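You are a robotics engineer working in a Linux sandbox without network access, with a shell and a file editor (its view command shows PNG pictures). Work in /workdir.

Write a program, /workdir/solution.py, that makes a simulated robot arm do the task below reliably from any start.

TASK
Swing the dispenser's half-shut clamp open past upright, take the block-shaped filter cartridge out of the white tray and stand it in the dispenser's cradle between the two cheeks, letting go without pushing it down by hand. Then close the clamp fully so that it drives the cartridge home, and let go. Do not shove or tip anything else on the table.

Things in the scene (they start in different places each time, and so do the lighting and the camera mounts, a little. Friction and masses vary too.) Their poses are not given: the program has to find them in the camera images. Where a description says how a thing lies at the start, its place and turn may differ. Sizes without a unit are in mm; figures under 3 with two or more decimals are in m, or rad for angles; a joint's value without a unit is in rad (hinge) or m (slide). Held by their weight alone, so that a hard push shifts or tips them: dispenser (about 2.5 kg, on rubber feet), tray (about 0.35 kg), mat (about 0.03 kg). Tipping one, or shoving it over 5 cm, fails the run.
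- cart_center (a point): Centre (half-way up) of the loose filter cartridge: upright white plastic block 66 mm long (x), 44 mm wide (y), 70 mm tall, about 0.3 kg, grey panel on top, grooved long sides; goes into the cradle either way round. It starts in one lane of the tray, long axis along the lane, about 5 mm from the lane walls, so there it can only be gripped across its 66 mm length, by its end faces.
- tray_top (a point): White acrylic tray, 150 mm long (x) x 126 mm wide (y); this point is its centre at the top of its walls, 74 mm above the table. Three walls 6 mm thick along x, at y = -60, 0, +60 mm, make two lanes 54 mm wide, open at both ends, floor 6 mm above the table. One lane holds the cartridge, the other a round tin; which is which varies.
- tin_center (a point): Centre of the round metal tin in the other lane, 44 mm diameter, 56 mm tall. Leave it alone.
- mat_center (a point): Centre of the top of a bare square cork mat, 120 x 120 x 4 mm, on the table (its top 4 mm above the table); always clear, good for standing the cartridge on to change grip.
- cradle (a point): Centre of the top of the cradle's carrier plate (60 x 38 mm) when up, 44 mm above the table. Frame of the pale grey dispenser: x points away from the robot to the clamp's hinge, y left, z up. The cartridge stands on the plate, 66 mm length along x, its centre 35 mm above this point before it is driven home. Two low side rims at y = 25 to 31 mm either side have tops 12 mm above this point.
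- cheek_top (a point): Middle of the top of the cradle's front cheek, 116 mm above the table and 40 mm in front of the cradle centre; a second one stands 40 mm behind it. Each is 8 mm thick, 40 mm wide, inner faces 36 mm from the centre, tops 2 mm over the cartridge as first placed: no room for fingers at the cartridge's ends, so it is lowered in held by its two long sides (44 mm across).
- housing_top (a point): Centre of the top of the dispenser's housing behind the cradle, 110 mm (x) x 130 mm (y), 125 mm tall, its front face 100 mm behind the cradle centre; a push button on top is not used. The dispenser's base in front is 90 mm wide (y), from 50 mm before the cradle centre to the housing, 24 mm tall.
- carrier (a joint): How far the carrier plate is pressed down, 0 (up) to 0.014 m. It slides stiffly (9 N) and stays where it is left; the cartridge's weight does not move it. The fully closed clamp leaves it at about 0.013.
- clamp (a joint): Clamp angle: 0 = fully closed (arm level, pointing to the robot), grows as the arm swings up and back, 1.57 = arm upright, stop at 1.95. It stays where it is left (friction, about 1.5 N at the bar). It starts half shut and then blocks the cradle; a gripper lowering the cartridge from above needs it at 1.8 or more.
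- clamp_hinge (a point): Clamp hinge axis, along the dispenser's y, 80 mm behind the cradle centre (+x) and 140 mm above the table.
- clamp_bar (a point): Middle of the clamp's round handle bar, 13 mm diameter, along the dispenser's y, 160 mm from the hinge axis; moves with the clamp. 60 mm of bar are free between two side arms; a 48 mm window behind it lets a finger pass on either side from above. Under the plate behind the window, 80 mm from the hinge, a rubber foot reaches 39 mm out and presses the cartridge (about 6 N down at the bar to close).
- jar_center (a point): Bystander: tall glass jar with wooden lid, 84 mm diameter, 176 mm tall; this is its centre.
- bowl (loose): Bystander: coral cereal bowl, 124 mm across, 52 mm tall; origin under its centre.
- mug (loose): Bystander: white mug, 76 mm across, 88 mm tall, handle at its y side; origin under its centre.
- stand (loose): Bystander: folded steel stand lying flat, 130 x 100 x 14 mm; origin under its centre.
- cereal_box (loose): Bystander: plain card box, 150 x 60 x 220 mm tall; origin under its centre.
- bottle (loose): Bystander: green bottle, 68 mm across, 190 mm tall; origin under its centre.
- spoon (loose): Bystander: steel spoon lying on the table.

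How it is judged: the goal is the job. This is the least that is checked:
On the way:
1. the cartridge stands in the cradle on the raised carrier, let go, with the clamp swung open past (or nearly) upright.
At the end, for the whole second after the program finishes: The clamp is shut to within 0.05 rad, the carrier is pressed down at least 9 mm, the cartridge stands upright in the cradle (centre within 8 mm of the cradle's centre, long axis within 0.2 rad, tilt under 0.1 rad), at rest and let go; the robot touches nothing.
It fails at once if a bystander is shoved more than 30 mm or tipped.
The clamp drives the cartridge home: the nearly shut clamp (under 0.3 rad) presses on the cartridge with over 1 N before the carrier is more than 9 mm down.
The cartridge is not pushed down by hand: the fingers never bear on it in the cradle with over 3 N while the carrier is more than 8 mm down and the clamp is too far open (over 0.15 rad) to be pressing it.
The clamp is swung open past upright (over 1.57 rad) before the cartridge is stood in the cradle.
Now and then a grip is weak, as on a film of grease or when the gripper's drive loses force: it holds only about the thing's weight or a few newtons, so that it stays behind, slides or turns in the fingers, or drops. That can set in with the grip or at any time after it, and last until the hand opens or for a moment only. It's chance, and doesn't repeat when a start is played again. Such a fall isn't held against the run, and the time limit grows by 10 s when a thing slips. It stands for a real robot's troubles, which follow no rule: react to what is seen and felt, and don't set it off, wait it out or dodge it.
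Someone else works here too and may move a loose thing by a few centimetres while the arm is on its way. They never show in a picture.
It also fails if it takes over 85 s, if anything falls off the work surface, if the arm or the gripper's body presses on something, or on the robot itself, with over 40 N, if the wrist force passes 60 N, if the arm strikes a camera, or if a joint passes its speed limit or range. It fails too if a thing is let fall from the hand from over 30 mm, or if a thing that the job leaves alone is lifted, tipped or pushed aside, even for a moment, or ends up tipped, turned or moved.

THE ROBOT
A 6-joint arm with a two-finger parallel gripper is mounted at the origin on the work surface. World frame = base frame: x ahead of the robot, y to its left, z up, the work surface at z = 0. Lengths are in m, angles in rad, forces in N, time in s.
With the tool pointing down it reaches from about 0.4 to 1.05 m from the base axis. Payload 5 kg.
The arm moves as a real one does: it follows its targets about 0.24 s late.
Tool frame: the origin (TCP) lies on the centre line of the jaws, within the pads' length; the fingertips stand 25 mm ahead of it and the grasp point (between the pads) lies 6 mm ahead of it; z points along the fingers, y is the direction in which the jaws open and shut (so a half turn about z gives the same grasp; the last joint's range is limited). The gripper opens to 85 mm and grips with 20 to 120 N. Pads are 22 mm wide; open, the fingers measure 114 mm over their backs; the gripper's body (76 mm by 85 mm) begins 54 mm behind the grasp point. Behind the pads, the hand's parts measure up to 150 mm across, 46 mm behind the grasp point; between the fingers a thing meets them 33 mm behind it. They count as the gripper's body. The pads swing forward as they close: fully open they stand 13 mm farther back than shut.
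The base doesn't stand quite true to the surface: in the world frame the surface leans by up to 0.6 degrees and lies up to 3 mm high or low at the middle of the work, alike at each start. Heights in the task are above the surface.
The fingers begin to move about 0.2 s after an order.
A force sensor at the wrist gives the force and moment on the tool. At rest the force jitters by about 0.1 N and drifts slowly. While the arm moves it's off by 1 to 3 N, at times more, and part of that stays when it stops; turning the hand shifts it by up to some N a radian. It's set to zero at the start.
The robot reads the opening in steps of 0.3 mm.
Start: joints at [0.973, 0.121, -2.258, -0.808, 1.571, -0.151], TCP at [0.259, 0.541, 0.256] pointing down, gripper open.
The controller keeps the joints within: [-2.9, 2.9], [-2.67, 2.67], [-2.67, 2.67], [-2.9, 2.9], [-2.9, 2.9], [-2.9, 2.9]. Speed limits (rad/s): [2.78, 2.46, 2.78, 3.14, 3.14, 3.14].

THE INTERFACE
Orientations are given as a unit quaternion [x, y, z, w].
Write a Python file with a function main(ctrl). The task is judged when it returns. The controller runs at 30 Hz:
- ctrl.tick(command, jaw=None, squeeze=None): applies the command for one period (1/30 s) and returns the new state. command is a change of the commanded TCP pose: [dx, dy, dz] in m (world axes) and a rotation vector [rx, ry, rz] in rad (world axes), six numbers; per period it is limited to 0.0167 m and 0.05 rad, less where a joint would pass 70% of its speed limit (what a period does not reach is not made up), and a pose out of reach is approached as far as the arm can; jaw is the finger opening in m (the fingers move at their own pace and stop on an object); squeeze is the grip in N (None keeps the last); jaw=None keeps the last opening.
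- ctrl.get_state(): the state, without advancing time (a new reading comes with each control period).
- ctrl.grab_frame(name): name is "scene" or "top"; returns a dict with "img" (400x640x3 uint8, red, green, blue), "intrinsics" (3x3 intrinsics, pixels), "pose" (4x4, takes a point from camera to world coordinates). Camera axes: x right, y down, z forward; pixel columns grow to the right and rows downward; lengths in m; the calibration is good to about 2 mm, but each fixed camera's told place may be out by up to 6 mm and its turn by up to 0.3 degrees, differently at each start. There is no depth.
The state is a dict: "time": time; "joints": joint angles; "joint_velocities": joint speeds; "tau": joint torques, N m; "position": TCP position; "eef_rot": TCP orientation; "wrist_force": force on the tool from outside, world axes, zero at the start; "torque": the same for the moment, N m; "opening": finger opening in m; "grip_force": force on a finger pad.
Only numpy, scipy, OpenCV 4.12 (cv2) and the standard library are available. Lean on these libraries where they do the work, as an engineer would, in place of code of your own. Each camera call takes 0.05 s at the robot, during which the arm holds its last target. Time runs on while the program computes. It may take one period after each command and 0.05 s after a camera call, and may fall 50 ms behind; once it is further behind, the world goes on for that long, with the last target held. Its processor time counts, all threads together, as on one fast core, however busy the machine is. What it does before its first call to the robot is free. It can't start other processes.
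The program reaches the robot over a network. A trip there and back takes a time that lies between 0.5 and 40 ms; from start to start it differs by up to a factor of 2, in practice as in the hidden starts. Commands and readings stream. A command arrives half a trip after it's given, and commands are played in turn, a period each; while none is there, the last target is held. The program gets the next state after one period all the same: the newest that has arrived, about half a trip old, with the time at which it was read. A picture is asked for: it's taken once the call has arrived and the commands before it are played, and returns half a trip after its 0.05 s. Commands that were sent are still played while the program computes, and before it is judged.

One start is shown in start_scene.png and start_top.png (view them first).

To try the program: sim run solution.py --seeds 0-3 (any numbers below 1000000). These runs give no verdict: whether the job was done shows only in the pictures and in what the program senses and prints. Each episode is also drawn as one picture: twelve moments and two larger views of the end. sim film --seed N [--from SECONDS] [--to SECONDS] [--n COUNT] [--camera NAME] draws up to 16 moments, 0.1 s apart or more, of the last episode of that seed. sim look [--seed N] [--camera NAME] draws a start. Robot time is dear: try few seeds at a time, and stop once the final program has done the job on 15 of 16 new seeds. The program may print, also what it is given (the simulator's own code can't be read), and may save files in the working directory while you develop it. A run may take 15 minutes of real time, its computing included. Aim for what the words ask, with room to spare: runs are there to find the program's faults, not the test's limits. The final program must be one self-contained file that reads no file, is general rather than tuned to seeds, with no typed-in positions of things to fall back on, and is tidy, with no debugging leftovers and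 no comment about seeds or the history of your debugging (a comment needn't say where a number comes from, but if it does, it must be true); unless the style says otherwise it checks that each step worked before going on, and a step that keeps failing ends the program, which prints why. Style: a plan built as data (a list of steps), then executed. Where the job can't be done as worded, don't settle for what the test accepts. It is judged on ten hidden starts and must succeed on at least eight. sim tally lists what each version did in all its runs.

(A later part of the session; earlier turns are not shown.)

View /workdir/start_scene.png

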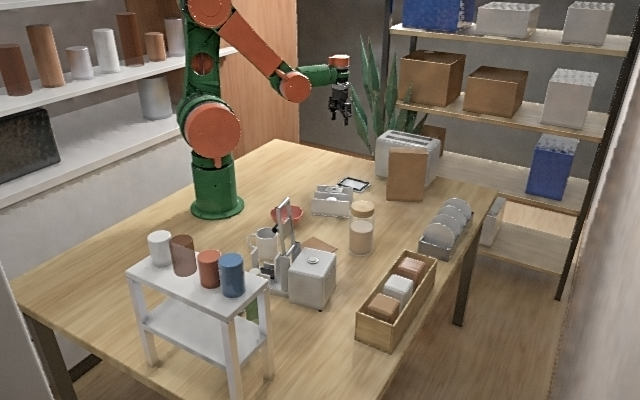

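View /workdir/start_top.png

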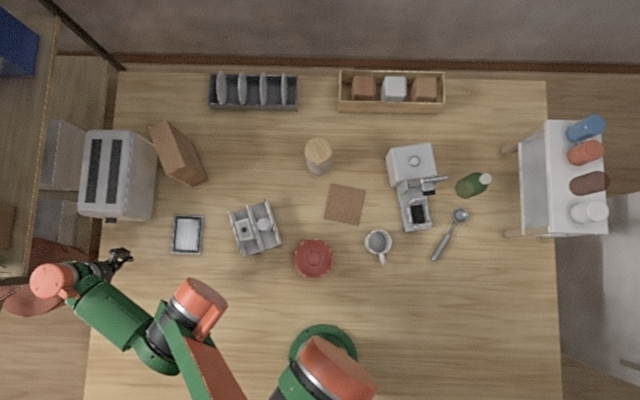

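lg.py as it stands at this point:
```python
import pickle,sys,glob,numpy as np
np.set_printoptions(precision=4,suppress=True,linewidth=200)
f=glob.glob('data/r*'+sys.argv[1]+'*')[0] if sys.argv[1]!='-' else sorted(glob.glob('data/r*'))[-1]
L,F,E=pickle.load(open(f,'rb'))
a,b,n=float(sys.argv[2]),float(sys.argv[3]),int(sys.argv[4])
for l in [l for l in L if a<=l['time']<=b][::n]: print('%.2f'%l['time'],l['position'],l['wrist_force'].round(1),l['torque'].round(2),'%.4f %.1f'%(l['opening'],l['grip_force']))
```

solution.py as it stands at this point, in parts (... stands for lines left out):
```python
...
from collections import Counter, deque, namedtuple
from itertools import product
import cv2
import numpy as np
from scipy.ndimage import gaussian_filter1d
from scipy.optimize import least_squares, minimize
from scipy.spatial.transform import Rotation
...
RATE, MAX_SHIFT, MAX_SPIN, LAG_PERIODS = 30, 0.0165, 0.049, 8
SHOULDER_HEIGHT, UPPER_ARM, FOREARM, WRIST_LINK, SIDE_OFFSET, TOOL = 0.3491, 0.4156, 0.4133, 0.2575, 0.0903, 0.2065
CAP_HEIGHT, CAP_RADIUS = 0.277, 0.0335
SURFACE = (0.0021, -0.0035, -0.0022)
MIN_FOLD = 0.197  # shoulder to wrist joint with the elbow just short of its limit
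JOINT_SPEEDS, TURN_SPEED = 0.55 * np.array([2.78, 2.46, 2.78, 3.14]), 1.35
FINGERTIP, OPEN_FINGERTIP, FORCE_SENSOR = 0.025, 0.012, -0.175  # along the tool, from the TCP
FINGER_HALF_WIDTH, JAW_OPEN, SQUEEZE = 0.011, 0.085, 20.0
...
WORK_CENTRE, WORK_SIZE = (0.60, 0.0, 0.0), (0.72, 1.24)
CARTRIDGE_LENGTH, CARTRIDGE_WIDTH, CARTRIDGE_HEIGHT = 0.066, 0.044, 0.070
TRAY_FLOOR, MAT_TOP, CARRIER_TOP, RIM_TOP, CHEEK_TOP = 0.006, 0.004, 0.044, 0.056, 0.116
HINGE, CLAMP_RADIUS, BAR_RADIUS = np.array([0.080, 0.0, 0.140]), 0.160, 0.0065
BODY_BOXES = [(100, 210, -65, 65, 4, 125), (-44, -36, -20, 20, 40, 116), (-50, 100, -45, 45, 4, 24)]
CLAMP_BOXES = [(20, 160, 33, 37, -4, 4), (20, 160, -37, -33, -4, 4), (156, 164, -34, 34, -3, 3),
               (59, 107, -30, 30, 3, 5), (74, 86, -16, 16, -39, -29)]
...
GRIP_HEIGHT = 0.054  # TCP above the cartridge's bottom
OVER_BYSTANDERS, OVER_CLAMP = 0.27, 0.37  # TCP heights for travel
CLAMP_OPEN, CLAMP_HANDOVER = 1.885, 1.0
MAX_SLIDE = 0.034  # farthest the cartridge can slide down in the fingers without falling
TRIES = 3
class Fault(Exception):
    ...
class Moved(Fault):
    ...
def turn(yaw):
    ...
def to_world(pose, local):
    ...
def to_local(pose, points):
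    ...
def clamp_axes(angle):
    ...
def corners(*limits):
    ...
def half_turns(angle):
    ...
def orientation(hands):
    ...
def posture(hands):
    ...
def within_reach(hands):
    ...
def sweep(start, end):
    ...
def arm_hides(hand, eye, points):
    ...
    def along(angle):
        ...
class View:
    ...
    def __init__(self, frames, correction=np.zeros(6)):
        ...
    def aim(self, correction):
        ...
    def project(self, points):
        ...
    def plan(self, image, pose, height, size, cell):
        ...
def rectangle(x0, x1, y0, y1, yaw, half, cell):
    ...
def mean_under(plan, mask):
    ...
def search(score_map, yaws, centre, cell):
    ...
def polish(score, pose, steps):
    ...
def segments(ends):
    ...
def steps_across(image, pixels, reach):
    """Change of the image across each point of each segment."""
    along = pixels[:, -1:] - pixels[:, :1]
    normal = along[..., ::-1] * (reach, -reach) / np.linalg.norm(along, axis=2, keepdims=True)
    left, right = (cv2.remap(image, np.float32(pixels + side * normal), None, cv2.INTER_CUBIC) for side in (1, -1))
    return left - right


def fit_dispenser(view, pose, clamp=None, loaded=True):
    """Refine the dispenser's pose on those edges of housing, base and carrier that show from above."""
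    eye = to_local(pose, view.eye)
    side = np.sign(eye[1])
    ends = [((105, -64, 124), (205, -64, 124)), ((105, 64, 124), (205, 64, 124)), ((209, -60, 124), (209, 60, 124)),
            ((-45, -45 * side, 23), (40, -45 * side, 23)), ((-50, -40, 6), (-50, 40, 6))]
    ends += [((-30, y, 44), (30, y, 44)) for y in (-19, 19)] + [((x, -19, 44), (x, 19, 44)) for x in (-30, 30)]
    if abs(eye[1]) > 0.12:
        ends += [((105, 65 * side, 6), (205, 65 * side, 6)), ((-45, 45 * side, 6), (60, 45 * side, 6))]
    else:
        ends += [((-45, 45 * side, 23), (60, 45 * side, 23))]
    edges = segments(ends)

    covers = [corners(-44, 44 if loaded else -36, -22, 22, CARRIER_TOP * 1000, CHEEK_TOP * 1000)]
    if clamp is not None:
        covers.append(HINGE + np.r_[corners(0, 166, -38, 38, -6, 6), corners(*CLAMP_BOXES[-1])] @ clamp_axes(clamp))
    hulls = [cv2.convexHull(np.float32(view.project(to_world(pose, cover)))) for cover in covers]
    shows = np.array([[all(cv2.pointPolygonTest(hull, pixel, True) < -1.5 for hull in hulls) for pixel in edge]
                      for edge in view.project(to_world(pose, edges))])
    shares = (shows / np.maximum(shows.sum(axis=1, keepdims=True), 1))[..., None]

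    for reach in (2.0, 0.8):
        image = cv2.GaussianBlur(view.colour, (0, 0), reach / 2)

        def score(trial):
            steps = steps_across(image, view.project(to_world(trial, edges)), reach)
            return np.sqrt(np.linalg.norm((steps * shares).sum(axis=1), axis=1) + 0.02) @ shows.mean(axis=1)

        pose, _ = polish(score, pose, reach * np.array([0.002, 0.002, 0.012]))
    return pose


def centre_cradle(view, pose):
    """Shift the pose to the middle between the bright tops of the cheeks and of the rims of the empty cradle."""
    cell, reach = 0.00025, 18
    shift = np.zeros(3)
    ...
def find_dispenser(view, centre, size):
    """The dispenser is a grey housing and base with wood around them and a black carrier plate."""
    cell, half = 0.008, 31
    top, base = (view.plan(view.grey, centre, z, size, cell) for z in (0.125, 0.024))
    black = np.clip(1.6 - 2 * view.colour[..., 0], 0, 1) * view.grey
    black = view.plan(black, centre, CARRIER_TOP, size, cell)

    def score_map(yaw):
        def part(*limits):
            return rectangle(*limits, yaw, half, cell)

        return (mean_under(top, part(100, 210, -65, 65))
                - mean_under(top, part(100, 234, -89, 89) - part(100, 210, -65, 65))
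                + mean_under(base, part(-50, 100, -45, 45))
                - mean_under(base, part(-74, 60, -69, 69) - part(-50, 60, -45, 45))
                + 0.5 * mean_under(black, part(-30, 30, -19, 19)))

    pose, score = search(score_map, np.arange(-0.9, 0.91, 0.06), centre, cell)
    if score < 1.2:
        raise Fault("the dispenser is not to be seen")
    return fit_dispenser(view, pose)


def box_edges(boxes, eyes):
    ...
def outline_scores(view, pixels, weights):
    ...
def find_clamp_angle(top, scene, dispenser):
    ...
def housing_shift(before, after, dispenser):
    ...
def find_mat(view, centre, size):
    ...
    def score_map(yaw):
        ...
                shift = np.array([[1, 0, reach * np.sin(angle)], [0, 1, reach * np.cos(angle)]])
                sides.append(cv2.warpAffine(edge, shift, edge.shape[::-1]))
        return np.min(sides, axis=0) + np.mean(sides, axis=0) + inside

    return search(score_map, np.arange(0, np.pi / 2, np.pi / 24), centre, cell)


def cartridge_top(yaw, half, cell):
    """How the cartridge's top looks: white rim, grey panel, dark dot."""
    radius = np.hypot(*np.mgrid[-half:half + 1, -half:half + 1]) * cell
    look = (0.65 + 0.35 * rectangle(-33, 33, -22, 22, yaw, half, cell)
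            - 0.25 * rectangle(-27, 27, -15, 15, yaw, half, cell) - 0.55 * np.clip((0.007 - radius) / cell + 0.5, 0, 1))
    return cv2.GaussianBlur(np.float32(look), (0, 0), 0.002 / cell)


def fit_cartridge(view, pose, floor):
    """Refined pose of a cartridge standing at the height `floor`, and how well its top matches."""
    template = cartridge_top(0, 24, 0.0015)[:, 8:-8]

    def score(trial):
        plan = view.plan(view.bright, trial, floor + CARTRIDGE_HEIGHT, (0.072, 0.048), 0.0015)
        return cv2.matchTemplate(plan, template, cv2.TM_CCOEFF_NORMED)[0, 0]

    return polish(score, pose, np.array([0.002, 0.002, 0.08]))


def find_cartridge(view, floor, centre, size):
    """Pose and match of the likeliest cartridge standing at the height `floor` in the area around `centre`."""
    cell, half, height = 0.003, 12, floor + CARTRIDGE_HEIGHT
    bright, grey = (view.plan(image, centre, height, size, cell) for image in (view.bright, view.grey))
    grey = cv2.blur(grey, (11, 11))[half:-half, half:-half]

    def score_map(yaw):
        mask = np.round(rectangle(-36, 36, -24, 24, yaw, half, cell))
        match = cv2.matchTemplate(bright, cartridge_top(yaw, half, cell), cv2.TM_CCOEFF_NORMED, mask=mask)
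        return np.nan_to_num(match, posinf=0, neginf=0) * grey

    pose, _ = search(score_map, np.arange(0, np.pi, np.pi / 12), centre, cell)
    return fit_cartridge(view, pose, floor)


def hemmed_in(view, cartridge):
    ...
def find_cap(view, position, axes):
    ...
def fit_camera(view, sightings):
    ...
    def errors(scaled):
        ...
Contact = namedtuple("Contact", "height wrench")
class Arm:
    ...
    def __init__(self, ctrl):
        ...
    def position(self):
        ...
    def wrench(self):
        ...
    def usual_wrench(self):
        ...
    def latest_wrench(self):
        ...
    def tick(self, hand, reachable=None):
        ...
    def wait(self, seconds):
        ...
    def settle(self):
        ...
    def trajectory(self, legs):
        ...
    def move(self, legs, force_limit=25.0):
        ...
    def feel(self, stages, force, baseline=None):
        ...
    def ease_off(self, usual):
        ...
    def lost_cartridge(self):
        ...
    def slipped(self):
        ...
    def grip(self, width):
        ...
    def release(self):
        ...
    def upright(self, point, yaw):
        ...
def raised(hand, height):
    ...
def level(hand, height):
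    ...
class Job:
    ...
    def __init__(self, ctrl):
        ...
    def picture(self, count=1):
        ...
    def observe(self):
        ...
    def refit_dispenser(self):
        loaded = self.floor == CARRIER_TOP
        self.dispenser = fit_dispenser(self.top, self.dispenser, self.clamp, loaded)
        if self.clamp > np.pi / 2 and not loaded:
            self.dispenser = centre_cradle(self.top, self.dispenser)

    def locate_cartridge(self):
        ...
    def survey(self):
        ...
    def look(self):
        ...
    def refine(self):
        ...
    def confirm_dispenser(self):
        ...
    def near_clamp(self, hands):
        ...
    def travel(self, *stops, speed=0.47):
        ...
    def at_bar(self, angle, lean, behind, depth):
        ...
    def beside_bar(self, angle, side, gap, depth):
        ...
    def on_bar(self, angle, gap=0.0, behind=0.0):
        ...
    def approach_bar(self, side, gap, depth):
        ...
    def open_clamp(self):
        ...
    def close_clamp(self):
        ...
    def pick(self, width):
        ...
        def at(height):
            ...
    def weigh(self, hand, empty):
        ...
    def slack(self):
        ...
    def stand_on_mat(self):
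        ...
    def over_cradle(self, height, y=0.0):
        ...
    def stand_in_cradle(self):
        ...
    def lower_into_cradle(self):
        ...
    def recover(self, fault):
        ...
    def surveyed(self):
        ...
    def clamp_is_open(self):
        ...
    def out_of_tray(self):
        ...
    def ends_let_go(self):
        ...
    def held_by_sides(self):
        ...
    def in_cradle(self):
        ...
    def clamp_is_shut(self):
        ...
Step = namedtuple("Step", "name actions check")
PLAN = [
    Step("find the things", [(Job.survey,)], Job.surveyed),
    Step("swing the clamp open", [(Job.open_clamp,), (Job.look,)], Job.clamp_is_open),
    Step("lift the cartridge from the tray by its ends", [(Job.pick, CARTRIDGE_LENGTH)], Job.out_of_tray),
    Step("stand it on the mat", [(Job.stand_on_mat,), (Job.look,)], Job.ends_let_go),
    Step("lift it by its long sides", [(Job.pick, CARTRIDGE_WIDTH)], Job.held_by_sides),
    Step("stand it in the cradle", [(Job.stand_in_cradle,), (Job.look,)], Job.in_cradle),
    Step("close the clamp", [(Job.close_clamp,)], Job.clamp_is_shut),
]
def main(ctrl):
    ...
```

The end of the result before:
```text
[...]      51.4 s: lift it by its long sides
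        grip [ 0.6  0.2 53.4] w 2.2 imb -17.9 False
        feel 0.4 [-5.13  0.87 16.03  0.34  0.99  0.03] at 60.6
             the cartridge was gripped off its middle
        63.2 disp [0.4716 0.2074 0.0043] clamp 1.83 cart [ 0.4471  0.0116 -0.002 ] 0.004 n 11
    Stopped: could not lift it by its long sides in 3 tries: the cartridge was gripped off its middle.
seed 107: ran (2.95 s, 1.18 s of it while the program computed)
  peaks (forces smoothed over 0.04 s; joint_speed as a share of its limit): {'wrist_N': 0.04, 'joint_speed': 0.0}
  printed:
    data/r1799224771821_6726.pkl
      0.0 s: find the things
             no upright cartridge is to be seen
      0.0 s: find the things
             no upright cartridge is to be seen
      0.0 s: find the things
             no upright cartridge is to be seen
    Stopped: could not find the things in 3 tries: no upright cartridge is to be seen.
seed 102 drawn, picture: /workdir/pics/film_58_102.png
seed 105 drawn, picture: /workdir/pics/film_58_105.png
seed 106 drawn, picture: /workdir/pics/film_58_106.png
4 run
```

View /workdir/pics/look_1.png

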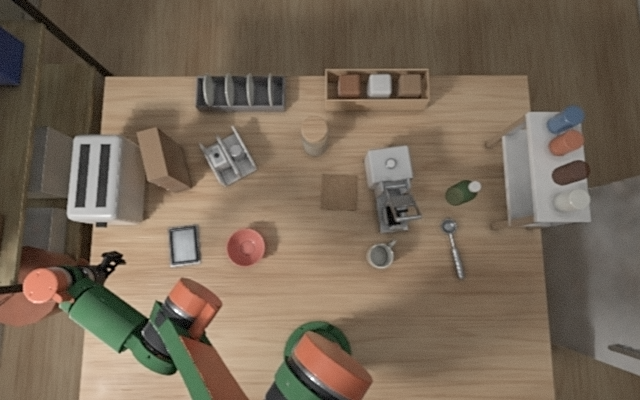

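```bash
cd /workdir && python3 lg.py _6720 32.5 37.5 3; python3 - <<'E'
import pickle,glob,numpy as np,cv2
import solution as S
np.set_printoptions(precision=3,suppress=True,linewidth=200)
L,F,E=pickle.load(open(glob.glob('data/r*_6726.pkl')[0],'rb'))
v=S.View([f[1] for f in F if f[0]=='top'][:2])
print(S.find_cartridge(v,S.MAT_TOP,S.WORK_CENTRE,S.WORK_SIZE))
cv2.imwrite('a.png',cv2.resize(v.rgb[110:200,180:280,::-1],None,fx=9,fy=9,interpolation=cv2.INTER_CUBIC))
for fn in sorted(glob.glob('data/c*')):
    d=pickle.load(open(fn,'rb'));v=S.View(d['top'][:2])
    D=S.find_dispenser(v,S.WORK_CENTRE,S.WORK_SIZE);c,m=S.find_cartridge(v,S.MAT_TOP,S.WORK_CENTRE,S.WORK_SIZE)
    M,mm=S.find_mat(v,(*(D[:2]+c[:2])/2,0),(.64,.9))
    print(D,'%.3f'%np.hypot(*D[:2]),c,'%.3f m%.2f'%(np.hypot(*c[:2]),m),M,'%.3f m%.2f'%(np.hypot(*M[:2]),mm))
E
```

View /workdir/a.png

```text
32.52 [0.4472 0.012  0.083 ] [ 0.9 -0.5  0.3] [-0.01 -0.05  0.01] 0.0850 0.0
32.62 [0.4472 0.012  0.0825] [ 0.8 -0.4  0.3] [-0.   -0.04  0.01] 0.0850 0.0
32.73 [0.4471 0.012  0.0819] [ 1.  -0.7  0.4] [-0.01 -0.04  0.02] 0.0850 0.0
32.83 [0.4471 0.012  0.0815] [ 1.  -0.2  0.3] [-0.02 -0.04  0.02] 0.0850 0.0
32.92 [0.4478 0.0119 0.0813] [ 1.  -0.5  0.4] [-0.   -0.04  0.01] 0.0850 0.0
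33.02 [0.4487 0.0117 0.08  ] [ 0.5 -1.   0.1] [-0.01 -0.04  0.02] 0.0850 0.0
33.12 [0.4491 0.0116 0.0762] [ 0.6 -1.4  0.7] [-0.01 -0.03  0.01] 0.0850 0.0
33.23 [0.4484 0.0117 0.0699] [ 1.2 -0.9  0.3] [-0.01 -0.04  0.02] 0.0850 0.0
33.33 [0.4452 0.0123 0.0612] [ 1.4 -0.9  0.1] [-0.01  0.01  0.01] 0.0850 0.0
33.42 [0.4437 0.0126 0.0558] [ 0.7 -0.2 -0.6] [ 0.   -0.    0.02] 0.0850 0.0
33.52 [0.4451 0.0123 0.0559] [ 1.3 -0.5 -0.2] [-0.   -0.    0.01] 0.0850 0.0
33.62 [0.4473 0.0119 0.0582] [ 1.1 -0.1  0.3] [-0.   -0.02  0.02] 0.0850 0.0
33.73 [0.4483 0.0117 0.0594] [ 1.1 -0.3 -0.1] [-0.01  0.    0.02] 0.0850 0.0
33.83 [0.4484 0.0118 0.0595] [ 0.6 -0.6  0.3] [ 0.   -0.01  0.02] 0.0774 0.0
33.92 [0.4481 0.0119 0.0589] [ 0.5 -0.5  0.2] [ 0.   -0.01  0.02] 0.0634 0.0
34.02 [0.4476 0.0119 0.0581] [ 0.9 -0.   0.2] [ 0.   -0.01  0.01] 0.0485 0.0
34.12 [0.4476 0.0119 0.058 ] [-3.5  0.3 10.7] [0.31 0.88 0.07] 0.0438 23.2
34.23 [0.4476 0.0119 0.0579] [-3.7  0.2 14.4] [0.32 0.89 0.06] 0.0438 23.6
34.33 [0.4476 0.0119 0.058 ] [-1.4  0.   7.4] [0.21 0.41 0.04] 0.0438 23.0
34.42 [0.4474 0.0119 0.0583] [ 1.  -0.3 -3. ] [-0.01 -0.02  0.01] 0.0438 21.8
34.52 [0.4467 0.0121 0.0601] [ 0.9 -0.4 -3.5] [ 0.   -0.01  0.01] 0.0438 21.8
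34.62 [0.4474 0.0119 0.0647] [ 0.5 -0.1 -2.7] [ 0.   -0.02  0.02] 0.0438 21.8
34.73 [0.4494 0.0116 0.0702] [ 1.  -0.6 -2.1] [-0.   -0.05  0.01] 0.0438 21.8
34.83 [0.4499 0.0115 0.072 ] [ 1.  -0.  -2.2] [-0.01 -0.06  0.02] 0.0438 21.8
34.92 [0.4483 0.0118 0.0703] [ 1.  -0.  -2.7] [ 0.01 -0.04  0.02] 0.0438 21.8
35.02 [0.447  0.012  0.0687] [ 1.1 -0.6 -2.4] [-0.01 -0.04  0.02] 0.0438 21.8
35.12 [0.4467 0.0121 0.0681] [ 1.  -0.5 -2.7] [ 0.01 -0.03  0.01] 0.0438 21.8
35.23 [0.4471 0.012  0.0682] [ 0.6 -0.5 -2.5] [-0.01 -0.05  0.01] 0.0438 21.8
35.33 [0.4471 0.012  0.0674] [ 0.7 -0.4 -2.7] [-0.   -0.04  0.02] 0.0438 21.8
35.42 [0.447  0.012  0.0664] [ 0.9 -0.6 -2.6] [-0.01 -0.03  0.01] 0.0438 21.8
35.52 [0.447  0.012  0.0655] [ 0.7 -0.4 -2.4] [ 0.   -0.02  0.01] 0.0438 21.8
35.62 [0.4471 0.012  0.0647] [ 0.7  0.  -2.6] [-0.   -0.03  0.01] 0.0438 21.8
35.73 [0.4472 0.012  0.064 ] [ 0.8 -0.2 -2.5] [ 0.   -0.02  0.02] 0.0438 21.8
35.83 [0.447  0.012  0.0629] [ 0.8 -0.8 -2.4] [-0.   -0.03  0.02] 0.0438 21.8
35.92 [0.4465 0.0121 0.0616] [ 1.  -0.4 -2.6] [ 0.01 -0.01  0.02] 0.0438 21.8
36.02 [0.4461 0.0122 0.0608] [ 0.9 -0.3 -2.6] [ 0.   -0.01  0.02] 0.0438 21.8
36.12 [0.4462 0.0122 0.0602] [ 1.  -0.6 -2.9] [ 0.   -0.02  0.01] 0.0438 21.8
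36.23 [0.4467 0.0121 0.0598] [ 0.8 -0.6 -2.7] [ 0.   -0.02  0.01] 0.0438 21.8
36.33 [0.4471 0.012  0.0594] [ 0.9 -0.5 -2.1] [ 0.   -0.02  0.01] 0.0438 21.8
36.42 [0.4472 0.012  0.0591] [ 0.5 -0.5 -2.6] [-0.   -0.01  0.02] 0.0438 21.8
36.52 [0.4472 0.012  0.0588] [ 0.9 -0.3 -2.5] [ 0.01 -0.01  0.02] 0.0438 21.8
36.62 [0.4473 0.012  0.0585] [ 1.1 -0.6 -2.3] [ 0.01 -0.01  0.02] 0.0438 21.8
36.73 [0.4473 0.012  0.0581] [ 1.  -0.7 -2.7] [-0.   -0.02  0.01] 0.0438 21.8
36.83 [0.4474 0.0119 0.058 ] [-1.7 -0.3  7. ] [0.22 0.55 0.04] 0.0438 22.8
36.92 [0.4474 0.0119 0.058 ] [-1.8 -0.6  6.8] [0.21 0.49 0.03] 0.0438 22.9
37.02 [0.4475 0.0119 0.0583] [ 1.  -0.4 -2.5] [ 0.   -0.02  0.01] 0.0438 21.8
37.12 [0.4475 0.0119 0.0581] [ 0.8 -0.3 -2.3] [-0.   -0.03  0.01] 0.0438 21.8
37.23 [0.4476 0.0119 0.0579] [-11.    1.2  29.5] [0.63 2.31 0.08] 0.0438 25.2
37.33 [0.4473 0.012  0.0572] [ 1.  -0.3  0.3] [-0.01 -0.    0.02] 0.0571 0.0
37.42 [0.4473 0.012  0.057 ] [ 1.  -0.4  0.4] [ 0.   -0.    0.01] 0.0657 0.0
(array([ 0.888,  0.118, -0.001]), np.float64(0.5274807214736938))
[ 0.421 -0.215 -0.239] 0.473 [0.461 0.255 0.009] 0.527 m0.93 [ 0.525 -0.076  0.   ] 0.530 m0.98
[0.431 0.227 0.211] 0.487 [ 0.592 -0.229  2.923] 0.635 m0.83 [0.503 0.071 0.654] 0.508 m1.69
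[ 0.43   0.193 -0.104] 0.472 [ 0.593 -0.2    2.628] 0.626 m0.89 [ 0.512 -0.027  0.262] 0.512 m1.48
[ 0.429 -0.311 -0.201] 0.530 [0.59  0.192 2.511] 0.621 m0.92 [ 0.521 -0.003  0.262] 0.521 m1.50
[0.435 0.304 0.043] 0.531 [ 0.418 -0.288  2.909] 0.507 m0.91 [0.547 0.016 0.   ] 0.547 m1.70
[ 0.476 -0.15  -0.205] 0.499 [0.637 0.172 2.847] 0.660 m0.89 [0.469 0.079 0.654] 0.475 m1.51
[ 0.473 -0.227  0.148] 0.525 [0.48  0.186 2.619] 0.515 m0.92 [ 0.54  -0.044  0.   ] 0.542 m1.52
[ 0.441 -0.248 -0.051] 0.506 [0.544 0.211 0.17 ] 0.583 m0.91 [0.564 0.074 0.262] 0.569 m1.43
[ 0.501  0.18  -0.128] 0.533 [ 0.617 -0.158  0.378] 0.637 m0.89 [0.519 0.023 1.309] 0.520 m0.55
[0.508 0.301 0.145] 0.591 [ 0.467 -0.193  0.34 ] 0.505 m0.87 [0.592 0.018 0.131] 0.592 m1.18
[ 0.417 -0.331 -0.224] 0.533 [ 0.42   0.103 -0.14 ] 0.432 m0.90 [ 0.57  -0.106  0.262] 0.580 m1.32
[ 0.473  0.316 -0.157] 0.569 [ 0.615 -0.173  2.848] 0.639 m0.89 [0.54  0.027 0.131] 0.541 m1.49
[ 0.453 -0.279 -0.174] 0.532 [0.552 0.165 0.038] 0.576 m0.95 [ 0.57  -0.113  0.   ] 0.581 m0.84
[ 0.486  0.363 -0.115] 0.606 [ 0.545 -0.308  2.496] 0.626 m0.90 [0.571 0.111 0.131] 0.582 m1.50
[ 0.445 -0.264 -0.222] 0.518 [ 0.61   0.301 -0.013] 0.680 m0.76 [0.46  0.123 0.   ] 0.476 m1.55
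[0.455 0.265 0.19 ] 0.526 [ 0.477 -0.205  0.196] 0.520 m0.90 [0.602 0.114 1.44 ] 0.613 m1.33
[ WARN:0@0.527] global loadsave.cpp:1063 imwrite_ Unsupported depth image for selected encoder is fallbacked to CV_8U.
```

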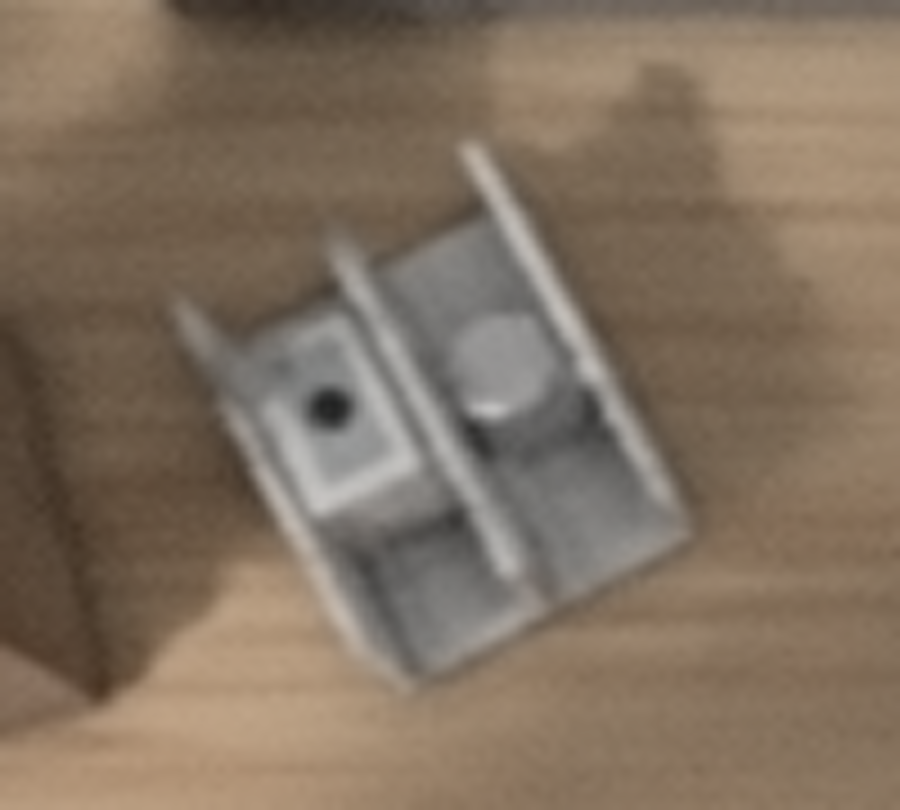

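```bash
cd /workdir && cat > t_cart.py <<'E'
import pickle,glob,numpy as np,cv2,time
import solution as S
from solution import *
np.set_printoptions(precision=4,suppress=True,linewidth=200)
views=[]
for fn in sorted(glob.glob('data/c*')):
    views.append((fn[-8:-4],S.View(pickle.load(open(fn,'rb'))['top'][:2])))
for fn in sorted(glob.glob('data/r*'))[-12:]:
    L,F,E=pickle.load(open(fn,'rb'))
    views.append((fn[-8:-4],S.View([f[1] for f in F if f[0]=='top'][:2])))
def hp(im,s):
    l=np.log(im); return l-cv2.GaussianBlur(l,(0,0),s)
def run(v,sig):
    cell,half=.003,12
    b,g=(v.plan(i,WORK_CENTRE,.076,WORK_SIZE,cell) for i in (v.bright,v.grey))
    g=cv2.blur(g,(11,11))[half:-half,half:-half]
    if sig: b=hp(b+8,sig/cell)
    def sm(yaw):
        mask=np.round(rectangle(-36,36,-24,24,yaw,half,cell));t=cartridge_top(yaw,half,cell)
        if sig: t=hp(t,sig/cell)
        return np.nan_to_num(cv2.matchTemplate(b,t,cv2.TM_CCOEFF_NORMED,mask=mask),posinf=0,neginf=0)*g
    M=np.max([sm(y) for y in np.arange(0,np.pi,np.pi/12)],axis=0)
    i,j=np.unravel_index(M.argmax(),M.shape);top=M[i,j];M[max(i-12,0):i+12,max(j-12,0):j+12]=0
    return '(%.2f %+.2f) %.2f/%.2f'%(.6+(i-M.shape[0]//2)*cell,(j-M.shape[1]//2)*cell,top,M.max())
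for n,v in views: print(n,*[run(v,s) for s in (0,.004,.006,.010)],sep='   ')
E
python3 t_cart.py
python3 - <<'E'
import pickle,glob,numpy as np,cv2
import solution as S
L,F,E=pickle.load(open(glob.glob('data/r*_6721.pkl')[0],'rb'))
ims=[]
for e in [e for e in E if len(e)==6][1:3]:
    f=[f for f in F if f[0]=='top' and abs(f[2]['time']-e[0])<.6]
    v=S.View([x[1] for x in f[:2]],e[5]);k=6
    x0,y0=(v.project(S.to_world(e[1],(.08,0,.08)))-(50,60)).astype(int)
    im=cv2.resize(np.uint8(v.rgb[y0:y0+120,x0:x0+100,::-1]),None,fx=k,fy=k,interpolation=cv2.INTER_CUBIC)
    for b in S.BODY_BOXES:
        for p in v.project(S.to_world(e[1],S.corners(*b))): cv2.circle(im,tuple(np.int32((p-(x0,y0)+.5)*k)),2,(0,0,255),-1)
    ims.append(im)
cv2.imwrite('a.png',np.hstack(ims))
E
```

View /workdir/a.png

```text
_896   (0.46 +0.26) 0.91/0.66   (0.46 +0.26) 0.77/0.57   (0.46 +0.26) 0.82/0.61   (0.46 +0.26) 0.87/0.65
_897   (0.59 -0.23) 0.83/0.68   (0.59 -0.23) 0.81/0.49   (0.59 -0.23) 0.85/0.53   (0.59 -0.23) 0.88/0.60
1619   (0.59 -0.20) 0.83/0.59   (0.59 -0.20) 0.75/0.43   (0.59 -0.20) 0.81/0.48   (0.59 -0.20) 0.87/0.55
1615   (0.59 +0.19) 0.86/0.72   (0.59 +0.19) 0.77/0.47   (0.59 +0.19) 0.82/0.52   (0.59 +0.19) 0.88/0.57
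1617   (0.42 -0.29) 0.89/0.64   (0.42 -0.29) 0.82/0.45   (0.42 -0.29) 0.86/0.51   (0.42 -0.29) 0.91/0.60
1618   (0.64 +0.17) 0.87/0.61   (0.64 +0.17) 0.79/0.48   (0.64 +0.17) 0.83/0.58   (0.64 +0.17) 0.88/0.68
3013   (0.48 +0.19) 0.92/0.69   (0.48 +0.19) 0.84/0.50   (0.48 +0.19) 0.88/0.55   (0.48 +0.19) 0.92/0.61
3007   (0.54 +0.21) 0.87/0.61   (0.54 +0.21) 0.74/0.44   (0.54 +0.21) 0.79/0.50   (0.54 +0.21) 0.86/0.57
3010   (0.62 -0.16) 0.83/0.65   (0.62 -0.16) 0.72/0.49   (0.62 -0.16) 0.80/0.53   (0.62 -0.16) 0.86/0.61
3016   (0.47 -0.19) 0.84/0.70   (0.46 -0.19) 0.74/0.53   (0.46 -0.19) 0.79/0.57   (0.46 -0.19) 0.83/0.62
4402   (0.42 +0.10) 0.86/0.58   (0.42 +0.10) 0.78/0.56   (0.42 +0.10) 0.83/0.61   (0.42 +0.10) 0.88/0.64
4405   (0.61 -0.17) 0.87/0.67   (0.61 -0.17) 0.78/0.53   (0.61 -0.17) 0.84/0.58   (0.61 -0.17) 0.89/0.61
4399   (0.55 +0.17) 0.94/0.65   (0.55 +0.17) 0.85/0.56   (0.55 +0.17) 0.89/0.59   (0.55 +0.17) 0.92/0.62
4408   (0.54 -0.31) 0.82/0.58   (0.55 -0.31) 0.70/0.42   (0.55 -0.31) 0.77/0.49   (0.55 -0.31) 0.83/0.56
5794   (0.61 +0.30) 0.78/0.60   (0.61 +0.30) 0.64/0.39   (0.61 +0.30) 0.70/0.44   (0.61 +0.30) 0.78/0.52
5791   (0.48 -0.20) 0.87/0.63   (0.48 -0.20) 0.76/0.48   (0.48 -0.21) 0.82/0.55   (0.48 -0.21) 0.87/0.62
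8431   (0.42 +0.10) 0.86/0.58   (0.42 +0.10) 0.78/0.56   (0.42 +0.10) 0.83/0.61   (0.42 +0.10) 0.88/0.64
8434   (0.61 +0.30) 0.78/0.60   (0.61 +0.30) 0.64/0.39   (0.61 +0.30) 0.70/0.44   (0.61 +0.30) 0.78/0.52
8433   (0.48 -0.20) 0.87/0.63   (0.48 -0.20) 0.76/0.48   (0.48 -0.21) 0.82/0.55   (0.48 -0.21) 0.87/0.62
8430   (0.56 -0.29) 0.85/0.68   (0.56 -0.29) 0.76/0.47   (0.56 -0.29) 0.82/0.52   (0.56 -0.29) 0.88/0.61
3722   (0.43 +0.16) 0.87/0.56   (0.43 +0.16) 0.77/0.40   (0.43 +0.16) 0.81/0.44   (0.43 +0.16) 0.86/0.52
3725   (0.63 -0.14) 0.83/0.67   (0.63 -0.14) 0.76/0.47   (0.63 -0.14) 0.82/0.48   (0.63 -0.14) 0.88/0.59
4001   (0.40 -0.34) 0.83/0.59   (0.40 -0.34) 0.74/0.48   (0.40 -0.34) 0.80/0.52   (0.40 -0.34) 0.87/0.57
4436   (0.42 -0.21) 0.83/0.64   (0.42 -0.21) 0.70/0.45   (0.42 -0.21) 0.77/0.50   (0.42 -0.21) 0.84/0.57
6719   (0.51 +0.27) 0.80/0.57   (0.51 +0.27) 0.65/0.39   (0.51 +0.27) 0.72/0.45   (0.51 +0.27) 0.81/0.48
6720   (0.57 -0.35) 0.90/0.63   (0.57 -0.35) 0.83/0.48   (0.57 -0.35) 0.87/0.52   (0.57 -0.35) 0.91/0.62
6721   (0.64 +0.22) 0.86/0.59   (0.64 +0.22) 0.81/0.48   (0.64 +0.22) 0.85/0.55   (0.64 +0.22) 0.90/0.61
6726   (0.89 +0.12) 0.70/0.70   (0.64 +0.32) 0.73/0.42   (0.64 +0.32) 0.78/0.48   (0.64 +0.32) 0.85/0.55
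```

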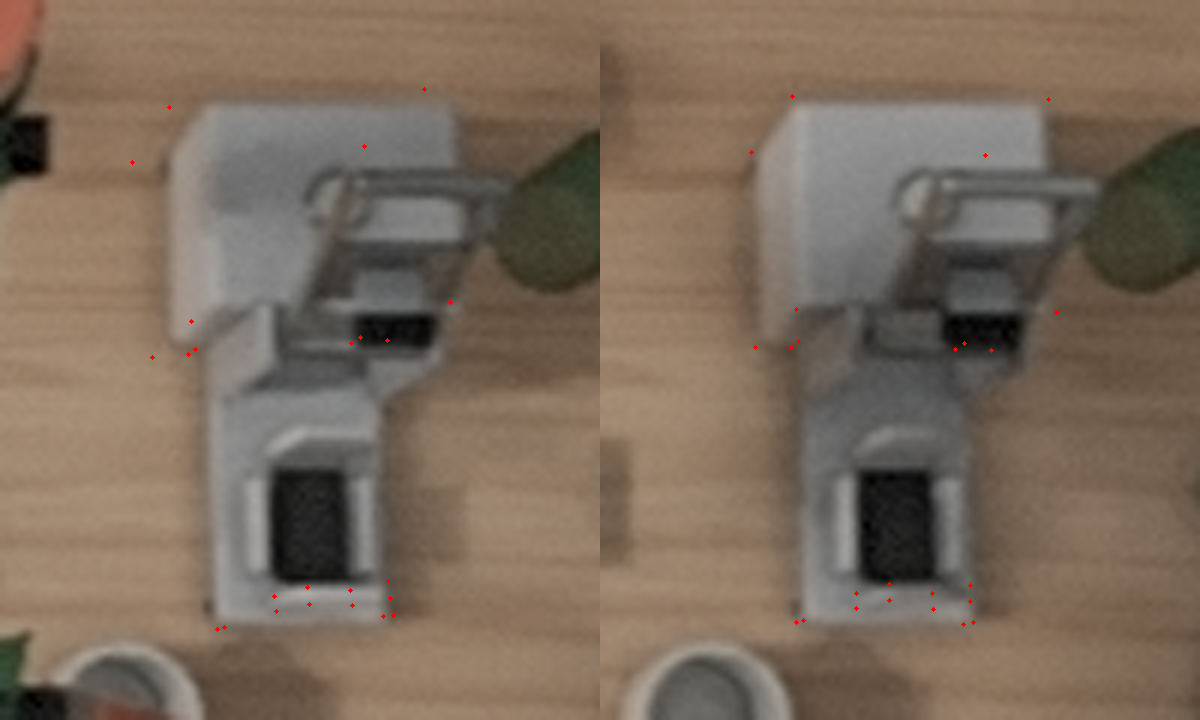

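```bash
cd /workdir && cp solution.py v11.py && python3 - <<'E'
s=open('solution.py').read()
def rep(a,b):
    global s
    assert s.count(a)==1,a
    s=s.replace(a,b)
rep('''def fit_dispenser(view, pose, clamp=None, loaded=True):
    """Refine the dispenser's pose on those edges of housing, base and carrier that show from above."""''',
'''def fit_dispenser(view, pose, clamp=None, loaded=True):
    """Refined pose of the dispenser and its score, from the edges of housing, base and carrier that show."""''')
rep('''        pose, _ = polish(score, pose, reach * np.array([0.002, 0.002, 0.012]))
    return pose
''','''        pose, fit = polish(score, pose, reach * np.array([0.002, 0.002, 0.012]))
    return pose, fit
''')
rep('''    return fit_dispenser(view, pose)
''','''    return max((fit_dispenser(view, pose + (0, 0, yaw)) for yaw in (-0.06, 0, 0.06)), key=lambda fit: fit[1])[0]
''')
rep('''        self.dispenser = fit_dispenser(self.top''','''        self.dispenser, _ = fit_dispenser(self.top''')
rep('''def cartridge_top(yaw, half, cell):
''','''def detail(plan, cell):
    """Brightness relative to its surroundings, in which shadows hardly show."""
    plan = np.log(plan)
    return plan - cv2.GaussianBlur(plan, (0, 0), 0.010 / cell)


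def cartridge_top(yaw, half, cell):
''')
rep('''    return cv2.GaussianBlur(np.float32(look), (0, 0), 0.002 / cell)''','''    return detail(cv2.GaussianBlur(np.float32(look), (0, 0), 0.002 / cell), cell)''')
rep('''    template = cartridge_top(0, 24, 0.0015)[:, 8:-8]

    def score(trial):
        plan = view.plan(view.bright, trial, floor + CARTRIDGE_HEIGHT, (0.072, 0.048), 0.0015)
        return cv2.matchTemplate(plan, template, cv2.TM_CCOEFF_NORMED)[0, 0]
''','''    cell, top = 0.0015, np.s_[8:-8, 16:-16]
    template = cartridge_top(0, 32, cell)[top]

    def score(trial):
        plan = detail(view.plan(view.bright, trial, floor + CARTRIDGE_HEIGHT, (0.096, 0.096), cell) + 8, cell)
        return cv2.matchTemplate(plan[top], template, cv2.TM_CCOEFF_NORMED)[0, 0]
''')
rep('''    grey = cv2.blur(grey, (11, 11))[half:-half, half:-half]
''','''    bright, grey = detail(bright + 8, cell), cv2.blur(grey, (11, 11))[half:-half, half:-half]
''')
open('solution.py','w').write(s)
E
cat > t_all.py <<'E'
import pickle,glob,numpy as np,time,cv2
import solution as N, v11 as O
cv2.setNumThreads(1)
np.set_printoptions(precision=1,suppress=True,linewidth=200)
T=np.zeros(4)
def tm(i,f,*a):
    t=time.process_time();r=f(*a);T[i]+=time.process_time()-t;return r
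n=0
for fn in sorted(glob.glob('data/r*'))[-20:]:
    L,F,E=pickle.load(open(fn,'rb'))
    for e in [e for e in E if len(e)==6]:
        f=[f for f in F if f[0]=='top' and -.01<f[2]['time']-e[0]<.7][:2]
        if not f: continue
        v=N.View([x[1] for x in f],e[5]);n+=1
        a=tm(0,O.find_dispenser,v,(*e[1][:2],0),(.6,.46));b=tm(1,N.find_dispenser,v,(*e[1][:2],0),(.6,.46))
        s='%s %5.1f d old %s new %s'%(fn[-8:-4],e[0],(a-e[1])*1000,(b-e[1])*1000)
        s+=' cradle %.2f %.2f'%tuple(M.find_cartridge(v,.044,(*e[1][:2],0),(.11,.11))[1] for M in (O,N))
        if e[4] is not None:
            p,m=tm(2,O.find_cartridge,v,e[4],(*e[3][:2],0),(.18,.18));q,k=tm(3,N.find_cartridge,v,e[4],(*e[3][:2],0),(.18,.18))
            d=q-p;d[2]=N.half_turns(d[2]);s+=' floor %.3f m %.2f %.2f diff %s'%(e[4],m,k,d*1000)
        print(s)
print(T/n*1000)
E
python3 t_all.py
```

```text
7757   0.0 d old [-1.1  1.  -5.8] new [-1.3  1.4 -8.9] cradle 0.47 0.59 floor 0.006 m 0.87 0.91 diff [-0.4 -0.5 -9.4]
7757   9.2 d old [-2.  -1.1 -6.9] new [-2.1 -1.1 -5.6] cradle 0.45 0.42 floor 0.006 m 0.80 0.91 diff [ -0.4  -0.5 -23.5]
7757  27.3 d old [ -2.4  -0.7 -10.2] new [ -2.4  -0.8 -10.7] cradle 0.46 0.43 floor 0.004 m 0.89 0.93 diff [-0.4 -0.9  7.3]
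7757  51.8 d old [-1.9 -0.8 -7.7] new [-1.9 -0.8 -7.7] cradle 0.45 0.43 floor 0.004 m 0.90 0.94 diff [-0.4 -0.6 15.8]
7757  65.2 d old [-1.7 -0.2 -7. ] new [-1.6 -0.2 -7.3] cradle 0.44 0.66 floor 0.004 m 0.43 0.30 diff [ -14.4   17.  -723.5]
7757  83.3 d old [-0.3 -0.1  0.2] new [-0.5 -0.1 -0.3] cradle 0.84 0.89 floor 0.044 m 0.84 0.89 diff [-0.2  0.2 14.6]
7750   0.0 d old [-0.5 -0.7  3.2] new [-0.4 -0.8  4. ] cradle 0.39 0.40 floor 0.006 m 0.91 0.91 diff [ 0.4  0.2 10.1]
7750  10.8 d old [-0.9 -1.7  9.9] new [-0.9 -1.7  9.9] cradle 0.41 0.31 floor 0.006 m 0.87 0.89 diff [ 0.5  0.  -0.6]
7750  28.4 d old [-0.9 -1.6 13.2] new [-0.9 -1.6 13.2] cradle 0.41 0.32 floor 0.004 m 0.86 0.92 diff [  0.7  -0.4 -11.6]
7750  53.7 d old [ 0.1 -0.1  0.7] new [ 0.2 -0.2  2.8] cradle 0.84 0.88 floor 0.044 m 0.84 0.88 diff [  0.3  -0.7 -15.1]
7748   0.0 d old [-0.8  1.  -6. ] new [-2.4  0.9 -5.9] cradle 0.45 0.50 floor 0.006 m 0.91 0.92 diff [ 0.  -0.5  8.4]
7748   6.4 d old [ -0.1   4.5 -25.9] new [ -0.3   4.3 -25.5] cradle 0.42 0.36 floor 0.006 m 0.90 0.91 diff [ 0.1 -0.5  6.4]
7748  16.4 d old [ -1.9   2.5 -31.2] new [ -1.9   2.4 -31.2] cradle 0.38 0.40 floor 0.006 m 0.89 0.92 diff [ 0.  -0.5  2.2]
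7748  32.8 d old [ -1.6   2.8 -34.9] new [ -1.6   2.8 -34.9] cradle 0.38 0.40 floor 0.004 m 0.89 0.95 diff [-0.1 -0.4  6.4]
7748  60.6 d old [  0.1  -0.  -10.7] new [  0.    0.  -11.6] cradle 0.90 0.90 floor 0.044 m 0.90 0.90 diff [0.2 0.3 2.1]
7752   0.0 d old [ 0.2 -1.6  8.8] new [ 0.2 -1.7 10.1] cradle 0.47 0.50 floor 0.006 m 0.92 0.91 diff [ 0.2 -0.2 -2.2]
7752  11.3 d old [-0.2 -1.6  3.6] new [-0.3 -1.5  2.6] cradle 0.39 0.41 floor 0.006 m 0.90 0.89 diff [ 0.2 -0.3 -2.8]
7752  29.1 d old [-0.8 -1.   3.8] new [-0.8 -1.   3.8] cradle 0.37 0.37 floor 0.004 m 0.92 0.95 diff [ 0.3 -0.5 -1.6]
7752  54.0 d old [ 0.4 -0.1  1.1] new [ 0.2 -0.   1.2] cradle 0.83 0.89 floor 0.044 m 0.83 0.89 diff [  0.2  -0.2 -10.4]
2530   0.0 d old [ -4.9   1.9 -10.7] new [ -4.9   1.9 -10.7] cradle 0.38 0.34 floor 0.006 m 0.90 0.88 diff [ 0.2 -0.7 -7.1]
2530   8.1 d old [ -2.3   0.4 -10.7] new [ -2.2   0.5 -11.8] cradle 0.38 0.39 floor 0.006 m 0.90 0.89 diff [ 0.1 -0.5 -7. ]
2530  23.3 d old [ -1.7   1.4 -19.8] new [ -1.3   0.9 -18.9] cradle 0.36 0.33 floor 0.004 m 0.90 0.92 diff [-0.4 -0.7 12.5]
2530  48.6 d old [-0.2 -0.3 -1.9] new [-0.2 -0.3 -1.9] cradle 0.83 0.84 floor 0.044 m 0.83 0.84 diff [-0.   0.3 13.3]
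2522   0.0 d old [ 1.1 -1.8 10.1] new [ 1.1 -1.9 11.1] cradle 0.42 0.39 floor 0.006 m 0.90 0.91 diff [-0.1 -0.2 -8.3]
2522   8.9 d old [-0.1 -1.7 14.9] new [-0.1 -1.7 14.2] cradle 0.42 0.43 floor 0.006 m 0.87 0.89 diff [-0.2  0.  -1.8]
2525   0.0 d old [ -0.6   2.  -12. ] new [ -0.6   2.  -12. ] cradle 0.39 0.32 floor 0.006 m 0.89 0.92 diff [ -0.6  -0.2 -14.2]
2525   8.4 d old [ -1.4   1.2 -17.1] new [ -1.4   1.1 -16.1] cradle 0.43 0.36 floor 0.006 m 0.89 0.92 diff [ -0.6  -0.3 -17.4]
2525  23.4 d old [ -1.2   1.  -14.5] new [ -1.1   1.  -15. ] cradle 0.43 0.37 floor 0.004 m 0.92 0.94 diff [-0.8 -0.7 13.3]
2525  43.5 d old [ 0.1  0.2 -4.1] new [ 0.1  0.2 -4. ] cradle 0.87 0.91 floor 0.044 m 0.87 0.91 diff [-0.   0.4  3.7]
2521   0.0 d old [-0.6 -1.6 11.4] new [-0.7 -1.4 10.9] cradle 0.37 0.36 floor 0.006 m 0.95 0.94 diff [-0.  -0.2 -9.9]
2521  10.4 d old [-1.4 -1.6 13.8] new [-1.3 -1.3 12. ] cradle 0.39 0.44 floor 0.006 m 0.93 0.94 diff [ 0.1 -0.1 -2.7]
2521  25.4 d old [-1.3 -1.6 14.5] new [-1.3 -1.5 13.6] cradle 0.39 0.43 floor 0.004 m 0.91 0.94 diff [ 0.2 -0.5  2.1]
2521  46.6 d old [ 0.4 -0.3  4.4] new [ 0.1 -0.   3.7] cradle 0.83 0.90 floor 0.044 m 0.83 0.90 diff [  0.2  -0.6 -11.3]
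8431   0.0 d old [ 1.1 -1.8 10.1] new [ 1.1 -1.9 11.1] cradle 0.42 0.39 floor 0.006 m 0.90 0.91 diff [-0.1 -0.2 -8.3]
8431   9.0 d old [ 0.1 -1.8 13.1] new [ 0.2 -1.7 12.6] cradle 0.42 0.44 floor 0.006 m 0.87 0.90 diff [-0.2  0.1 -5.6]
8431  25.5 d old [-0.1 -1.1 13.2] new [-0.3 -1.2 13.7] cradle 0.43 0.37 floor 0.004 m 0.86 0.94 diff [ 0.6 -0.7 16.4]
8431  45.5 d old [-0.2 -0.2  4.9] new [ 0.2 -0.1  4. ] cradle 0.80 0.87 floor 0.044 m 0.80 0.87 diff [ 0.1 -0.6  7.1]
8434   0.0 d old [-1.1 -0.9  7.1] new [-0.9 -0.9  6.3] cradle 0.37 0.37 floor 0.006 m 0.75 0.78 diff [-0.7 -0.   1.7]
8434   8.8 d old [-1.5 -0.5  4.3] new [-1.4 -0.5  4.5] cradle 0.37 0.35 floor 0.006 m 0.73 0.75 diff [-0.7  0.  -1.7]
8434  23.9 d old [-1.  -0.6  9.2] new [-1.1 -0.7 10.1] cradle 0.37 0.38 floor 0.004 m 0.88 0.89 diff [-0.8 -0.4  1.2]
8434  44.3 d old [-0.1 -0.1  3. ] new [-0.1 -0.   2.7] cradle 0.79 0.88 floor 0.044 m 0.79 0.88 diff [-0.2 -0.6 12.7]
8433   0.0 d old [-0.5  1.  -5.9] new [-0.5  0.8 -4.3] cradle 0.45 0.58 floor 0.006 m 0.90 0.92 diff [-0.5 -0.5 -0.7]
8433   7.5 d old [-2.  -0.8 -5.9] new [-1.7 -0.5 -7.3] cradle 0.44 0.56 floor 0.006 m 0.87 0.92 diff [-0.5 -0.5 -0.7]
8433  22.9 d old [-2.  -0.9 -6.9] new [-2.2 -1.3 -3.4] cradle 0.43 0.55 floor 0.004 m 0.91 0.94 diff [-0.5 -0.4 11.8]
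8433  42.8 d old [ 0.2 -0.4  0.7] new [ 0.2 -0.4  0.7] cradle 0.90 0.90 floor 0.044 m 0.90 0.90 diff [ 0.1 -0.5 -1.6]
8430   0.0 d old [ -0.7   1.6 -12.1] new [ -0.7   1.6 -10.6] cradle 0.36 0.40 floor 0.006 m 0.89 0.92 diff [ -0.4  -0.4 -17.8]
8430   7.7 d old [-1.2 -0.7 -4. ] new [-1.2 -1.3 -0.4] cradle 0.36 0.42 floor 0.006 m 0.88 0.92 diff [ -0.5  -0.4 -14.7]
8430  23.3 d old [ -1.9   1.4 -17.5] new [ -1.9   1.4 -17.5] cradle 0.42 0.37 floor 0.004 m 0.90 0.93 diff [-0.5 -0.2 14.6]
8430  42.2 d old [ 0.1  0.3 -2.2] new [ 0.1  0.3 -2.2] cradle 0.87 0.87 floor 0.044 m 0.87 0.87 diff [ -0.2  -0.7 -10.7]
3722   0.0 d old [-1.4 -2.2 13.3] new [-1.2 -2.2 13.4] cradle 0.39 0.33 floor 0.006 m 0.87 0.87 diff [ 0.3 -0.1 -4.8]
3722  10.0 d old [-1.1 -1.2 17.7] new [-1.1 -1.2 17.7] cradle 0.41 0.40 floor 0.006 m 0.84 0.85 diff [ 0.4 -0.2  0.8]
3722  25.2 d old [-0.3 -0.7 14.5] new [-0.3 -0.7 14.5] cradle 0.39 0.43 floor 0.004 m 0.88 0.94 diff [ 0.5 -0.8 -8.9]
3722  45.3 d old [ 0.1 -0.2  4.6] new [ 0.2 -0.5  6.5] cradle 0.81 0.86 floor 0.044 m 0.81 0.86 diff [  0.1  -0.9 -13.2]
3725   0.0 d old [ 0.7  1.  -8.7] new [ 0.7  1.  -8.7] cradle 0.54 0.52 floor 0.006 m 0.89 0.92 diff [ 0.3 -0.3 -5.4]
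3725   9.6 d old [ -1.5   1.  -17.8] new [ -1.5   1.  -17.8] cradle 0.40 0.44 floor 0.006 m 0.90 0.91 diff [ 0.2 -0.4 -0.3]
3725  24.1 d old [ -1.5   0.7 -14.6] new [ -1.5   0.6 -13. ] cradle 0.39 0.48 floor 0.004 m 0.87 0.92 diff [-0.6  0.2  9.4]
3725  37.4 d old [ -0.5   1.6 -18.8] new [ -0.5   1.6 -18.8] cradle 0.39 0.41 floor 0.004 m 0.41 0.47 diff [ 1.3 -1.8 94.2]
3725  51.6 d old [ 0.1 -0.2 -3.2] new [ 0.1 -0.2 -3.2] cradle 0.73 0.85 floor 0.044 m 0.73 0.85 diff [0.4 0.4 6.7]
4001   0.0 d old [ 0.7  0.5 -5.1] new [ 0.6  0.5 -4.3] cradle 0.42 0.50 floor 0.006 m 0.89 0.91 diff [ 0.  -0.6  2.3]
4001   7.9 d old [-0.9 -1.  -4. ] new [-0.9 -1.  -4. ] cradle 0.43 0.40 floor 0.006 m 0.88 0.90 diff [ 0.1 -0.6 -3.3]
4001  17.7 d old [-1.2 -0.9 -2. ] new [-1.  -0.7 -3.1] cradle 0.43 0.40 floor 0.006 m 0.89 0.91 diff [ 0.  -0.6 -0.2]
4001  32.4 d old [-1.2 -0.9 -2.4] new [-1.2 -0.9 -2.4] cradle 0.42 0.39 floor 0.004 m 0.90 0.94 diff [ 0.4 -0.7  5.2]
4001  55.7 d old [-0.5  0.   1.7] new [-0.5  0.1  0.1] cradle 0.86 0.88 floor 0.044 m 0.86 0.88 diff [ 0.2 -0.3 21.1]
4436   0.0 d old [-1.   0.8 -5. ] new [-1.2  0.8 -5.5] cradle 0.41 0.54 floor 0.006 m 0.91 0.92 diff [ 0.1 -0.4 -0.2]
4436   5.5 d old [ 9.8  1.5 -7.8] new [ 9.8  1.5 -7.8] cradle 0.39 0.56 floor 0.006 m 0.89 0.92 diff [ 0.1 -0.3  2.2]
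4436  14.2 d old [ 11.4  -0.4 -10.9] new [11.7 -0.7 -9.2] cradle 0.44 0.39 floor 0.006 m 0.91 0.91 diff [ 0.1 -0.4 -2.6]
4436  29.2 d old [ 11.3  -0.4 -12.7] new [ 11.3  -0.4 -12.7] cradle 0.44 0.41 floor 0.004 m 0.90 0.95 diff [ 0.2 -0.6  7.4]
4436  49.5 d old [ 0.2 -0.  -1.7] new [ 0.1 -0.  -1.9] cradle 0.88 0.90 floor 0.044 m 0.88 0.90 diff [ 0.   0.3 19.1]
6719   0.0 d old [ 0.7  0.9 -4.8] new [ 0.8  1.  -4.8] cradle 0.42 0.39 floor 0.006 m 0.88 0.87 diff [ 0.3 -0.1  8.4]
6719   8.8 d old [ -0.1   0.1 -14. ] new [ -0.3   0.2 -13.7] cradle 0.36 0.47 floor 0.006 m 0.87 0.87 diff [ 0.3 -0.1  7.5]
6719  22.9 d old [-0.4 -0.  -8.5] new [-0.6  0.  -8.9] cradle 0.38 0.43 floor 0.004 m 0.91 0.93 diff [ 0.  -0.6  1.3]
6720   0.0 d old [ -0.6   1.9 -14.3] new [ -0.3 -13.2  80.2] cradle 0.41 0.64 floor 0.006 m 0.90 0.91 diff [-0.3 -0.4 -0.4]
6720   8.8 d old [ -2.3   0.2 -13.3] new [ -2.1  -0.3 -12.1] cradle 0.41 0.58 floor 0.006 m 0.90 0.91 diff [-0.3 -0.3  4. ]
6720  27.1 d old [ -2.4  -0.1 -12. ] new [ -2.4  -0.2 -11.9] cradle 0.35 0.41 floor 0.004 m 0.90 0.93 diff [-0.6 -0.4  8.4]
6720  39.6 d old [ -2.3   0.3 -17.2] new [ -2.2   0.1 -15. ] cradle 0.37 0.57 floor 0.004 m 0.90 0.93 diff [-0.6 -0.4 10.9]
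6720  51.4 d old [ -2.   -0.1 -12.4] new [ -2.3  -0.3 -12.9] cradle 0.41 0.38 floor 0.004 m 0.90 0.93 diff [-0.7 -0.4  7.6]
6720  63.2 d old [-2.  -0.2 -9.9] new [ -2.3  -0.1 -11.2] cradle 0.41 0.38 floor 0.004 m 0.90 0.93 diff [-0.6 -0.4  8.7]
6721   0.0 d old [-0.3 -1.8 10.5] new [-0.3 -1.8 10.5] cradle 0.44 0.39 floor 0.006 m 0.88 0.91 diff [ 0.  -0.1  3.5]
6721   9.4 d old [-0.9 -1.4 20.2] new [ -1.1  -2.9 -78.8] cradle 0.37 0.41 floor 0.006 m 0.88 0.92 diff [ 0.  -0.1  2. ]
6721  23.8 d old [-0.7 -3.4 20.6] new [-0.7 -3.4 20.6] cradle 0.40 0.43 floor 0.004 m 0.87 0.94 diff [-0.1 -0.7  7.5]
6721  38.8 d old [-0.7 -1.9 10.5] new [-0.7 -1.5  7.4] cradle 0.38 0.42
6721  60.6 d old [ 0.  -2.2 13. ] new [ 0.  -2.2 13. ] cradle 0.39 0.43 floor 0.004 m 0.88 0.95 diff [-0.1 -0.8  8.2]
6721  71.1 d old [ 0.2 -2.   8.3] new [ 0.4 -2.1  8.4] cradle 0.39 0.42 floor 0.004 m 0.87 0.92 diff [-0.1 -0.9  3.5]
[146.  164.3  33.8  38.4]
```

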